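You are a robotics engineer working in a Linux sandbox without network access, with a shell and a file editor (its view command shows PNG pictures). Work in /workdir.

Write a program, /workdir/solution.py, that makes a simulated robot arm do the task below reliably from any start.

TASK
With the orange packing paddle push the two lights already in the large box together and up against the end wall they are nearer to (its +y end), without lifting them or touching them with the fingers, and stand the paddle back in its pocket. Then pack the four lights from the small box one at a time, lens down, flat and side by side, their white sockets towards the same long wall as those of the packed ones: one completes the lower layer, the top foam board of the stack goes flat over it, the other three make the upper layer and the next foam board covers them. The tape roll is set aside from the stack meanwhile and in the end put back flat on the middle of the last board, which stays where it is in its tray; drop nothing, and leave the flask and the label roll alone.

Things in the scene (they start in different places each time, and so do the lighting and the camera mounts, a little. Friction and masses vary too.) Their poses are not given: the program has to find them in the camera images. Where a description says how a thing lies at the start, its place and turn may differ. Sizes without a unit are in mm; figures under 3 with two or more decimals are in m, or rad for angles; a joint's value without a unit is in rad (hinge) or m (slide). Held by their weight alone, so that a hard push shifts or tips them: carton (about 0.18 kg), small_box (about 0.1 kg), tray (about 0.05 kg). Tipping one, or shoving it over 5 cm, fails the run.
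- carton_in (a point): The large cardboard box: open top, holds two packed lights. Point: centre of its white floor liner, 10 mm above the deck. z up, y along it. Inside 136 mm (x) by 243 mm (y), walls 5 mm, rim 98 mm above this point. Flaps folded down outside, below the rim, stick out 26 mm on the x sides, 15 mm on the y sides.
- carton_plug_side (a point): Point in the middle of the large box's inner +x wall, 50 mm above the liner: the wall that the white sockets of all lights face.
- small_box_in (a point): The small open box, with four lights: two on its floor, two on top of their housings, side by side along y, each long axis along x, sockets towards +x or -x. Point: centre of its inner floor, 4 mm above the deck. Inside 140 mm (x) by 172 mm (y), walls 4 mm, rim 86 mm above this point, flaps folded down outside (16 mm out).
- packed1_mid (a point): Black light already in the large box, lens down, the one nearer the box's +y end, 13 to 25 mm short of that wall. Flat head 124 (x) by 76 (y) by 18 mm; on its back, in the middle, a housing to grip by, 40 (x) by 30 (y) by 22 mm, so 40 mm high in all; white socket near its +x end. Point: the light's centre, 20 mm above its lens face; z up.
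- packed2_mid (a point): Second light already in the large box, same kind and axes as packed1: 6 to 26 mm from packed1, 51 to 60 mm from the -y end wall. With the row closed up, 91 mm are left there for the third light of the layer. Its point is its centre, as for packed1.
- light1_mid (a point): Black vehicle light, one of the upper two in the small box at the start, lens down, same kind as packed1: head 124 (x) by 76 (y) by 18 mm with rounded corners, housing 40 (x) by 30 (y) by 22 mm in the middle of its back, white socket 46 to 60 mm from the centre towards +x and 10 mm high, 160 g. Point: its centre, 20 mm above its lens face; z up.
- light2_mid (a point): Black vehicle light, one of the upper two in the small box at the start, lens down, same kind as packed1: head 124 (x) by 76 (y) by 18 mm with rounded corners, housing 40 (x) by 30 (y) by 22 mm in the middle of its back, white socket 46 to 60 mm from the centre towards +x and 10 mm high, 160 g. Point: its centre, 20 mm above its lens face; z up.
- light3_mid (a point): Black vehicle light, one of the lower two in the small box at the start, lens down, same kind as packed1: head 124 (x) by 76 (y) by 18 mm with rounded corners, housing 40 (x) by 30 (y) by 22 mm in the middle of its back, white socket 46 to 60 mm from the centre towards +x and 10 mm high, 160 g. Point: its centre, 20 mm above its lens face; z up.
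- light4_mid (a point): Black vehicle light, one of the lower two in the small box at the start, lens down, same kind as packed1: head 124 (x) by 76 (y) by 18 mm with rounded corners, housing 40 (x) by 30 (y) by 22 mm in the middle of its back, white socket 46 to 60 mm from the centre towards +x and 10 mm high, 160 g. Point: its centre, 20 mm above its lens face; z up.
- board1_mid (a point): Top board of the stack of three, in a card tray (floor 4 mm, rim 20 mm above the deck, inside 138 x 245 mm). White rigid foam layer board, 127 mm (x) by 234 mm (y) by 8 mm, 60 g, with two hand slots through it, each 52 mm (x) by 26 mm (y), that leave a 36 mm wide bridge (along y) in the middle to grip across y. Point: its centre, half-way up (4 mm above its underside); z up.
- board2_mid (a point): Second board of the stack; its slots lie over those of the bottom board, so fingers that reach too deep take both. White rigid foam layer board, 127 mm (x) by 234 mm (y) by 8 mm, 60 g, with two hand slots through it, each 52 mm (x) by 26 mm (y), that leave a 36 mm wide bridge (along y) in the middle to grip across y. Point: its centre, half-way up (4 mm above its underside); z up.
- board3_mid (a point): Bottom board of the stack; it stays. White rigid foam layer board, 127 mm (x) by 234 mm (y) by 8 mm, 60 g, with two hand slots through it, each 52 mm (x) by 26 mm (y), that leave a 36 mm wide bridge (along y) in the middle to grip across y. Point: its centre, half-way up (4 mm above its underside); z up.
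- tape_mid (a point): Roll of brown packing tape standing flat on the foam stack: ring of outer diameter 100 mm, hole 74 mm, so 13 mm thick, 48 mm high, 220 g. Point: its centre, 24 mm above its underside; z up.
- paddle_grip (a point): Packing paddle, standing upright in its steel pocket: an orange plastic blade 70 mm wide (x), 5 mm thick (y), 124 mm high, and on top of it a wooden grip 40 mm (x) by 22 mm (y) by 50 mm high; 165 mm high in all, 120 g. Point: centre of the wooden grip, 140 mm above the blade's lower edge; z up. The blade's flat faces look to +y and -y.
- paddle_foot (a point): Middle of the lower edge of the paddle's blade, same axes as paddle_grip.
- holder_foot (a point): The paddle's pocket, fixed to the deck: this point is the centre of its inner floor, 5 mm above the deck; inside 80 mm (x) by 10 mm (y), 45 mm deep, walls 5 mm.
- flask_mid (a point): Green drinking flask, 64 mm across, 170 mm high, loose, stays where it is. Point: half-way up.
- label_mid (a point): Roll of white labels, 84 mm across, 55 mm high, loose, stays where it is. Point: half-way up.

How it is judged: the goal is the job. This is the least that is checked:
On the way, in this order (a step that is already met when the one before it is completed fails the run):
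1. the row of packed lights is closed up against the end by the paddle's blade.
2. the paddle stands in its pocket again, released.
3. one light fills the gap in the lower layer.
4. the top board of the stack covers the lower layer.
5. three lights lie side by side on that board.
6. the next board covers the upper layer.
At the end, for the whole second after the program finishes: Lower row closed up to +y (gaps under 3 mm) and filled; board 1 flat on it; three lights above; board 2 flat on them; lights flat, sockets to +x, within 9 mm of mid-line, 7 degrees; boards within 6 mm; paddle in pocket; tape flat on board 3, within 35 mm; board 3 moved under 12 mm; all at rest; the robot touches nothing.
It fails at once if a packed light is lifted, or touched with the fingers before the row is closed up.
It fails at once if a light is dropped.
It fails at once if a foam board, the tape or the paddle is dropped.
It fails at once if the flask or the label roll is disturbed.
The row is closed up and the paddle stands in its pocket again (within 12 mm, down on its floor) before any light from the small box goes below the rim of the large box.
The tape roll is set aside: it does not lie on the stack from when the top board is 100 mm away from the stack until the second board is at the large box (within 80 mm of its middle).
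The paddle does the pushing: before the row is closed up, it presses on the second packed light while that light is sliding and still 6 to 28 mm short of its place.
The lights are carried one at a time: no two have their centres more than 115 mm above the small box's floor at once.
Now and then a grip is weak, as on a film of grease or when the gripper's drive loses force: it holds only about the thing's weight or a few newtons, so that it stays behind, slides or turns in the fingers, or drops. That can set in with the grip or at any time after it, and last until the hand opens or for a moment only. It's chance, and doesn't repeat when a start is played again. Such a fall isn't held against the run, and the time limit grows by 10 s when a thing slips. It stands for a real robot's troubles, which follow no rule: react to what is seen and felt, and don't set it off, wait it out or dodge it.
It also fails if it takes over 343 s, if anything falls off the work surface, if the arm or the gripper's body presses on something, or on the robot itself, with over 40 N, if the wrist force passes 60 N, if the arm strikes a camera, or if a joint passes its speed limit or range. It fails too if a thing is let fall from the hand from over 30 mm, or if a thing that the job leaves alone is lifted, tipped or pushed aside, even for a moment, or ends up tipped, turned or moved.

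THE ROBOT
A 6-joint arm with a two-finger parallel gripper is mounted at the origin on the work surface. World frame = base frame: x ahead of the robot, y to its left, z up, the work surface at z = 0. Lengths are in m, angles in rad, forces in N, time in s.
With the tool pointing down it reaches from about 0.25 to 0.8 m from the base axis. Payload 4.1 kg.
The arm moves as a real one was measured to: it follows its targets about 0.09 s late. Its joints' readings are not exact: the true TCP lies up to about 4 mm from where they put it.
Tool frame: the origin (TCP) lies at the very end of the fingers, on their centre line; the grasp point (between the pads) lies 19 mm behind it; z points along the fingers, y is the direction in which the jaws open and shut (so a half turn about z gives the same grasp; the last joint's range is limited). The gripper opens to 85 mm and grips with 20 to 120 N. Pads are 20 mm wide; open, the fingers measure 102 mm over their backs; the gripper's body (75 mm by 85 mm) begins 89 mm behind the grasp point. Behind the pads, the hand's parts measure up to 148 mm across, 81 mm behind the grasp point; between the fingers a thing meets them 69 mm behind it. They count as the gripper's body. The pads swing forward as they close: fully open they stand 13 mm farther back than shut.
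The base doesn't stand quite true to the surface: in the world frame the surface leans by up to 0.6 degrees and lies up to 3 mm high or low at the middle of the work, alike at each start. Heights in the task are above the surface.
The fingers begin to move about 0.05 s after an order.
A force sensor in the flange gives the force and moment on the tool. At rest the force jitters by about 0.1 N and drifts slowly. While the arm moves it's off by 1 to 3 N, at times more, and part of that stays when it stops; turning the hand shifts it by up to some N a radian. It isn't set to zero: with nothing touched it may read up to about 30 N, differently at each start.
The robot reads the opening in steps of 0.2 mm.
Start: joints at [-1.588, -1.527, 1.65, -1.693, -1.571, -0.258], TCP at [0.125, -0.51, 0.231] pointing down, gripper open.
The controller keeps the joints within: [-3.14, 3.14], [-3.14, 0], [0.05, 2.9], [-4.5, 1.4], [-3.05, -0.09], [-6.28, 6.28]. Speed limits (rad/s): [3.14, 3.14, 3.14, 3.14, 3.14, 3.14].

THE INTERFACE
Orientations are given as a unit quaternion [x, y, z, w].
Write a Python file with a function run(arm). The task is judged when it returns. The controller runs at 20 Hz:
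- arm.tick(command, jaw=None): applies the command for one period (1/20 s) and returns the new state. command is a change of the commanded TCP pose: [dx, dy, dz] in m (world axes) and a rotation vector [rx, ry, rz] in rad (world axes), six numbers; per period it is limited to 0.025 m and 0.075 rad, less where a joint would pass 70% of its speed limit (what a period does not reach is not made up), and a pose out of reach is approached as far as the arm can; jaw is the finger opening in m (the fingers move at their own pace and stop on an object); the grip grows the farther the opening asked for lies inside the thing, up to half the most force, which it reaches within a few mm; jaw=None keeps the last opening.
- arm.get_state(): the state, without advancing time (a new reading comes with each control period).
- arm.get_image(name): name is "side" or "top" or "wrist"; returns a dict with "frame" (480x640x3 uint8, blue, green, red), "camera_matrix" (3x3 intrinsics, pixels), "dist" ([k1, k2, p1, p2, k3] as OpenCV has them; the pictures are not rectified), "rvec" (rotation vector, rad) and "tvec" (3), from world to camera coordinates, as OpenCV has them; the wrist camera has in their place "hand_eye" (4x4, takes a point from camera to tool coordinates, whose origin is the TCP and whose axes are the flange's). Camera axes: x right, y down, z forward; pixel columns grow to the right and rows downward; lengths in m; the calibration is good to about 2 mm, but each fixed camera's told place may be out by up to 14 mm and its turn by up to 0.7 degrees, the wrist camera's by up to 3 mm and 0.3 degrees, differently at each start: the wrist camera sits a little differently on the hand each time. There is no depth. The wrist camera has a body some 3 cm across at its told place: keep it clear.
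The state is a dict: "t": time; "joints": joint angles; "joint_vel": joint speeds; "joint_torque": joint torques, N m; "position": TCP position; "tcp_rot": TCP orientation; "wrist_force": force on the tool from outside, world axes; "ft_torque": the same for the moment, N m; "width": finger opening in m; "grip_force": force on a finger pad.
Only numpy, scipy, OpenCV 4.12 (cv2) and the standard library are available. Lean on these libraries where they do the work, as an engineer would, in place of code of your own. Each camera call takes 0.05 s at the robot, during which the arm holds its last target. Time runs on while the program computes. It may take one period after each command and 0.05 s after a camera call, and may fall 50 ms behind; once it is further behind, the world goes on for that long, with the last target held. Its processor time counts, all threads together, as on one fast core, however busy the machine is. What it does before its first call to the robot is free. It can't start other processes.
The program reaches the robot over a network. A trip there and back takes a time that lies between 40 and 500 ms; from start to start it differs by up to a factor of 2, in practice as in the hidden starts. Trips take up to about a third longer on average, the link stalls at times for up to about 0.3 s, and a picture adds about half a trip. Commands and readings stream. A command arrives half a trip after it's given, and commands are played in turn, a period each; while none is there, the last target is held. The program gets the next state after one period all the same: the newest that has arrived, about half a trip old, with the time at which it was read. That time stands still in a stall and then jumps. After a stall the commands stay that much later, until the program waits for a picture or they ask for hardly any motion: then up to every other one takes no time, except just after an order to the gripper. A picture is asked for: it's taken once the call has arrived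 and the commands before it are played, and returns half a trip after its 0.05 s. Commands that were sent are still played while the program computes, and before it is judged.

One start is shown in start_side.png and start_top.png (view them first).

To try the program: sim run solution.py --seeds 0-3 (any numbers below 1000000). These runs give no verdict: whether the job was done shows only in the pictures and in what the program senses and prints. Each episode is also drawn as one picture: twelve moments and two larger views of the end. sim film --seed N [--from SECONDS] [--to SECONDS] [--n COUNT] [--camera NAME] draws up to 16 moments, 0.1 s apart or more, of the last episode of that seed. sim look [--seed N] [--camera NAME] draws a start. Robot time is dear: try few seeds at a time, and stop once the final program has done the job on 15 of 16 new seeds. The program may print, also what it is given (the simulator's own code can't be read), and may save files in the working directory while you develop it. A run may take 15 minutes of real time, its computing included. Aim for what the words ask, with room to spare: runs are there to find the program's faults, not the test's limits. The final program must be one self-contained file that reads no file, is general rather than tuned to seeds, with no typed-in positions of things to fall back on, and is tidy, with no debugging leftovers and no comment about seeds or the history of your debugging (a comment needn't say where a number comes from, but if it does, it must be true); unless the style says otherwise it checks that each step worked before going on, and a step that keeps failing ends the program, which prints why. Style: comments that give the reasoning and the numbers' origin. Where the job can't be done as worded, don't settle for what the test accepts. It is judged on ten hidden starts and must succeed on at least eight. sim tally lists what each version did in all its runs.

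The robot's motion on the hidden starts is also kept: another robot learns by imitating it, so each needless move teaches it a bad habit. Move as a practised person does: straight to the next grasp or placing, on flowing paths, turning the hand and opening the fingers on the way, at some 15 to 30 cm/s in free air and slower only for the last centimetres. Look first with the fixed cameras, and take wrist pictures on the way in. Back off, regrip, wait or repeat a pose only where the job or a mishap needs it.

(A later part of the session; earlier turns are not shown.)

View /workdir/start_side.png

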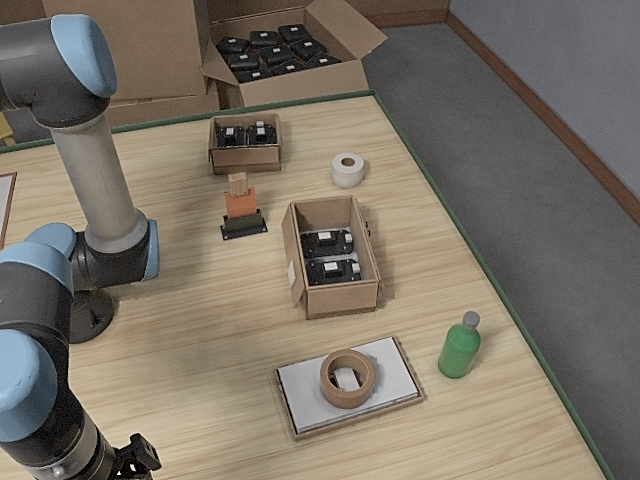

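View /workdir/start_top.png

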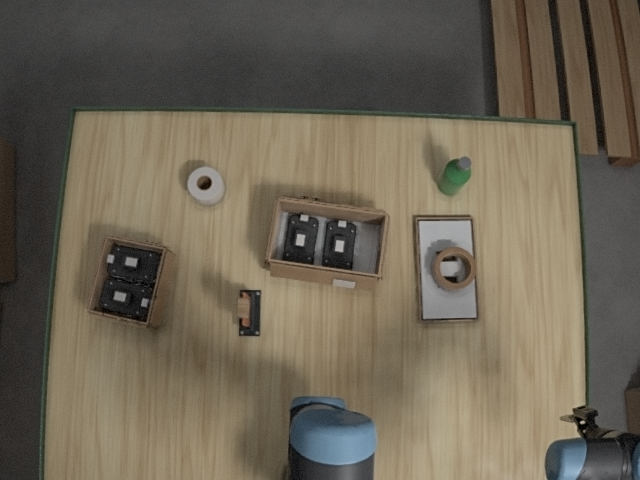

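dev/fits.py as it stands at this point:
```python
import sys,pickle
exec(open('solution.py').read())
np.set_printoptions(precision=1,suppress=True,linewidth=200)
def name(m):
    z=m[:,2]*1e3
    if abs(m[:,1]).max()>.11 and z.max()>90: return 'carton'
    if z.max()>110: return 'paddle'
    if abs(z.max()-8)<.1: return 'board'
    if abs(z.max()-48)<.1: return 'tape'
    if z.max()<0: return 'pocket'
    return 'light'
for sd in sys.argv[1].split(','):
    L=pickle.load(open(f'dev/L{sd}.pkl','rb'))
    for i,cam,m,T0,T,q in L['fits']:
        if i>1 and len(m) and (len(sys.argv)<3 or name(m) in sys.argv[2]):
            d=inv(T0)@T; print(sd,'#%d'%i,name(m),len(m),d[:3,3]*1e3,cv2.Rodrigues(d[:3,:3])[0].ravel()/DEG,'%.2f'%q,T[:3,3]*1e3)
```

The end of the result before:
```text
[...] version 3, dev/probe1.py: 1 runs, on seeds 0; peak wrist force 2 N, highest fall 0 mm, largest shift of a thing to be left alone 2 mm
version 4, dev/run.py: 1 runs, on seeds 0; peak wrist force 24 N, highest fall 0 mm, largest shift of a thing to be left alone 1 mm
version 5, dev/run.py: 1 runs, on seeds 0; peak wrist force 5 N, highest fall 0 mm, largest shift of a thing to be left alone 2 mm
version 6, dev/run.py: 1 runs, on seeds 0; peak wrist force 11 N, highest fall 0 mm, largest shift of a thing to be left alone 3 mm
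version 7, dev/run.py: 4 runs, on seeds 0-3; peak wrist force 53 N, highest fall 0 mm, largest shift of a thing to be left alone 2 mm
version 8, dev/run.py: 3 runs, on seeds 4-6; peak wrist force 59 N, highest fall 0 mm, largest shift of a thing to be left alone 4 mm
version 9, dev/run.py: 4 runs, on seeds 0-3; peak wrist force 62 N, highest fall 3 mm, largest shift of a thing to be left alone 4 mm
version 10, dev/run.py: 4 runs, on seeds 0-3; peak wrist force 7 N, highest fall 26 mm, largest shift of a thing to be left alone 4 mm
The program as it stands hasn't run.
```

```bash
cd /workdir && sed -n 1400,1540p solution.py; cat dev/L3.txt; cat dev/out.txt; python3 dev/fits.py 0,1,2,3 paddle
```

```text
            hand.hold = None
            push([self.aim_load(end())])
        else:
            raise Failure("the row does not close up")
        # The blade leaves the light before it rises, so that it cannot lift it.
        self.rest = blade(offset(scene.carton, end())[1] - 8, 0)
        self.way_out = self.aim_load(self.rest @ shift(z=BLADE_LIFT + 3))

    def use_paddle(self):
        scene = self.scene

        def deliver():
            # A paddle picked up from a fall goes back to its pocket first, for a proper grip.
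            if not self.row_closed and self.grasp.cost == 0:
                self.push_row()
            turn = self.better_way_round(scene.pocket)

            def route(view):
                pocket = scene.pocket
                if self.grasp.cost > 0:
                    pocket = level(view.locate(POCKET, pocket, SEEN_BEFORE, 4)[0])
                return [pocket @ shift(z=z) @ turn for z in (50, DROP)]

            self.put(scene.pocket @ shift(z=62) @ turn, route)
            return self.release(20)

        self.handle(A_PADDLE, scene.pocket, self.see_pocket, deliver,
                    lambda T: T is scene.pocket and self.row_closed, scene.pocket)
        print("the paddle stands in its pocket")

    # -- lights, boards and tape

    def pack_light(self, y, z, aside):
        """Packs the next light at y on the floor at z. It goes down aside mm away from its place,
        clear of the wall or its neighbour, and closes in at the end."""
        scene = self.scene

        def route(view):
            self.track_carton(view)
            return [self.in_carton(0, *place) for place in ((y + aside, RIM + 4), (y + aside, z + 30), (y + aside, z + 5), (y, z + DROP))]

        def deliver():
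            self.put(self.in_carton(0, y + aside, RIM + 18), route)
            view = self.release()
            self.track_carton(view)
            return view

        start = scene.loose.pop(0)
        scene.packed.append(self.handle(A_LIGHT, start, A_LIGHT.find_near, deliver, lambda T: self.lies_at(T, (0, y, z), (5, 2.5, 4)),
                                        others=scene.packed + scene.loose))

    def pack_board(self, layer, z):
        """Lays the board from that layer of the stack (the bottom one is 0) on the lights at z."""
        scene = self.scene

        def see(view, expected):
            T = A_BOARD.find_near(view, expected)
            if T is not None and abs(offset(expected, T)[2]) < 4:
                scene.stack = level(T) @ shift(z=-8 * layer)
                return level(T)
            return None

        def deliver():
            turn = self.better_way_round(self.in_carton(0, 0, z))

            def route(view):
                self.track_carton(view)
                return [self.in_carton(0, 0, height) @ turn for height in (RIM + 4, z + DROP)]

            # The picture is taken 35 mm short, where the board leaves the far end wall in sight.
            side = 1 if offset(scene.carton, self.load_pose())[1] > 0 else -1
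            self.put(self.in_carton(0, 35 * side, RIM + 25) @ turn, route)
            return self.release()

        others = [scene.stack @ shift(z=8 * (layer - 1)), *self.boards_packed]
        self.boards_packed.append(self.handle(A_BOARD, scene.stack @ shift(z=8 * layer), see, deliver,
                                              lambda T: self.lies_at(T, (0, 0, z), (5, 5, 3.5), np.pi), others=others))
        scene.floor = z + 8

    def move_tape(self, place, see, is_done):
        scene = self.scene

        def deliver():
            self.put_in_the_open(pose(*place()[:3, 3], yaw_of(self.load_pose())))
            return self.release(20)

        def note_and_check(T):
            scene.tape = T
            return tilt_of(T) < 1 and is_done(T)

        self.handle(A_TAPE, scene.tape, see, deliver, note_and_check, pose(*place()[:3, 3], yaw_of(scene.tape)))

    def set_tape_aside(self):
        scene = self.scene
        spot = scene.free_spot(scene.tape, 50, ("tape",))

        def see(view, expected):
            # The board under the roll shows the height better than the roll does.
            tape = view.search(view.visible(TAPE, expected), expected, 20)
            beside = 1 - view.outline(apply(tape, A_TAPE.hulls()[0]))
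            board, quality = view.locate(BOARD, scene.stack @ shift(z=16), FIRST_SIGHT, 15, 3, beside)
            if quality > A_BOARD.good_fit:
                scene.stack = level(board) @ shift(z=-16)
            tape = A_TAPE.find_near(view, at_height(tape, scene.stack[2, 3] + 24 * MM))
            return None if tape is None else level(tape)

        self.move_tape(lambda: at_height(spot, scene.deck_height(spot[:3, 3])), see,
                       lambda T: T[2, 3] < 10 * MM and scene.clearance(T[None, :3, 3], ("tape",))[0] > 70)
        print("the tape is set aside")

    def put_tape_back(self):
        scene = self.scene

        def see(view, expected):
            tape = A_TAPE.find_near(view, expected)
            return None if tape is None else level(tape)

        self.move_tape(lambda: scene.stack @ shift(z=8), see, lambda T: norm(offset(scene.stack @ shift(z=8), T)) < 12)
        print(f"the tape lies {norm(offset(scene.stack, scene.tape)[:2]):.1f} mm from the middle of the last board")

    def run(self):
        self.use_paddle()
        self.pack_light(ROW[2] - 0.5, 0, -6)
        self.set_tape_aside()
        self.pack_board(2, 40)
        # The upper layer shares the 15 mm of spare length, a little more of it going to the last gap.
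        self.pack_light(80.5, 48, -4)
        self.pack_light(1.5, 48, -4)
        self.pack_light(-79, 48, 0)
        self.pack_board(1, 88)
        self.put_tape_back()
        self.hand.follow([with_z(self.hand.q, self.hand.q[2] + 60 * MM)])


def run(arm):
    try:
        Job(arm).run()
        print("done")
    except (Failure, Mishap) as reason:
        print(f"stopped: {reason}")
   9.9 #4 the paddle has moved 45 mm and turned 9 degrees in the fingers
   9.9 #4 gaps in the row: 0.0 and 0.0 mm
  12.6 #5 the paddle has moved 19 mm and turned 2 degrees in the fingers
  14.1 #6 the paddle stands in its pocket
  23.6 #9 light: [-0.7 -0.4  0.9] mm and -0.2 degrees from its place, tilt 0.0
  30.1 #11 the tape is set aside
  37.8 #14 board: [0.9 1.  0.9] mm and 0.2 degrees from its place, tilt 0.0
  47.2 #17 light: [-0.3 -0.3 -0. ] mm and 0.4 degrees from its place, tilt 0.0
  56.8 #20 light: [-0.6 -1.  -0.6] mm and 0.5 degrees from its place, tilt 0.0
  66.0 #23 light: [-0.2  0.3  0.8] mm and -0.0 degrees from its place, tilt 0.0
  74.3 #26 board: [0.7 1.  0.9] mm and 0.2 degrees from its place, tilt 0.0
  80.9 #28 the tape lies 1.5 mm from the middle of the last board
  81.5 #28 done
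seed 0: ran (80.22 s, 0.63 s of it while the program computed)
  peaks (forces smoothed over 0.04 s; joint_speed as a share of its limit): {'wrist_N': 6.7, 'joint_speed': 0.52}
  printed:
    KEY 14886
seed 1: ran (81.21 s, 0.79 s of it while the program computed)
  peaks (forces smoothed over 0.04 s; joint_speed as a share of its limit): {'wrist_N': 5.29, 'joint_speed': 0.48}
  printed:
    KEY 46921
seed 2: ran (87.73 s, 0.57 s of it while the program computed)
  peaks (forces smoothed over 0.04 s; joint_speed as a share of its limit): {'wrist_N': 4.67, 'joint_speed': 0.49}
  printed:
    KEY 56126
seed 3: ran (82.83 s, 0.78 s of it while the program computed)
  peaks (forces smoothed over 0.04 s; joint_speed as a share of its limit): {'wrist_N': 4.73, 'joint_speed': 0.38}
  printed:
    KEY 5038
seed 0 drawn, picture: /workdir/pics/film_36_0.png
seed 1 drawn, picture: /workdir/pics/film_36_1.png
seed 2 drawn, picture: /workdir/pics/film_36_2.png
seed 3 drawn, picture: /workdir/pics/film_36_3.png
4 run
0 #3 paddle 114 [-0.2  0.  -0.6] [ 0.2  0.1 -0. ] 0.71 [622.9 -39.8 125.2]
0 #4 paddle 114 [-2.1  0.3  0.9] [ 0.1  1.  -0.2] 0.77 [627.7  22.8  16.4]
0 #5 paddle 114 [0.  0.5 0.1] [ 0.2  0.  -0.4] 0.65 [421.1 -19.3  67. ]
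1 #3 paddle 114 [-0.8  0.  -0.4] [ 0.2  0.3 -0.1] 0.72 [562.4  10.1 125.4]
1 #4 paddle 114 [-2.3  0.4  0.2] [0.3 1.  0. ] 0.69 [555.6  73.5  16.1]
1 #5 paddle 114 [-0.1 -0.   0.4] [ 0.2  0.  -0.1] 0.62 [ 416.2 -159.5   69.3]
2 #3 paddle 114 [0.2 0.  0.1] [ 0.1 -0.1  0.3] 0.61 [ 559.5 -223.4  126. ]
2 #4 paddle 114 [-1.2  0.2 -0.5] [0.1 0.4 0.1] 0.67 [ 562.5 -163.1   14.8]
2 #5 paddle 114 [ 0.4 -0.1  0.5] [-0.  -0.2  0.2] 0.61 [427.3  55.5  68.9]
3 #3 paddle 114 [0.6 0.3 0.6] [ 0.1  0.2 -0.5] 0.62 [610.  -23.8 126.5]
3 #4 paddle 114 [ 0.2  0.3 -0.3] [ 0.   0.2 -0.3] 0.51 [607.4  35.2  15.4]
3 #4 paddle 90 [ 4.7  2.2 -0.2] [ 0.5 -1.8 -0. ] 0.61 [595.7  36.7 -27.5]
3 #4 paddle 90 [4.7 1.6 0.7] [ 0.4 -1.6  1.2] 0.54 [595.8  36.2 -23.8]
3 #4 paddle 90 [4.8 1.3 0.4] [ 0.3 -1.7  1.2] 0.52 [595.6  35.8 -22.8]
3 #4 paddle 93 [3.6 1.4 0.7] [ 0.4 -1.4  0.9] 0.27 [591.3  35.8 -24.1]
3 #4 paddle 91 [ 2.2  2.2 -0.1] [ 0.5 -0.6 -0.4] 0.53 [590.3  36.6 -33.9]
3 #5 paddle 90 [2.7 0.4 0. ] [ 0.3 -1.2 -0.9] 0.59 [435.1  55.2  67.8]
3 #5 paddle 90 [ 1.6  0.8 -2.8] [ 0.4 -1.  -0.7] 0.70 [442.6  55.1  51.4]
3 #5 paddle 91 [ 0.7  0.8 -3.6] [ 0.4 -0.8 -0.7] 0.70 [442.6  55.1  52.6]
3 #5 paddle 90 [ 0.7  0.8 -2.7] [ 0.4 -0.3 -0.7] 0.71 [442.7  55.1  51.6]
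3 #5 paddle 91 [ 2.1  0.7 -3.2] [ 0.4 -1.5 -0.7] 0.67 [442.5  55.   54.7]
3 #5 paddle 90 [ 0.4  0.6 -2.4] [ 0.4 -0.6 -0.8] 0.69 [442.4  54.9  56.1]
```

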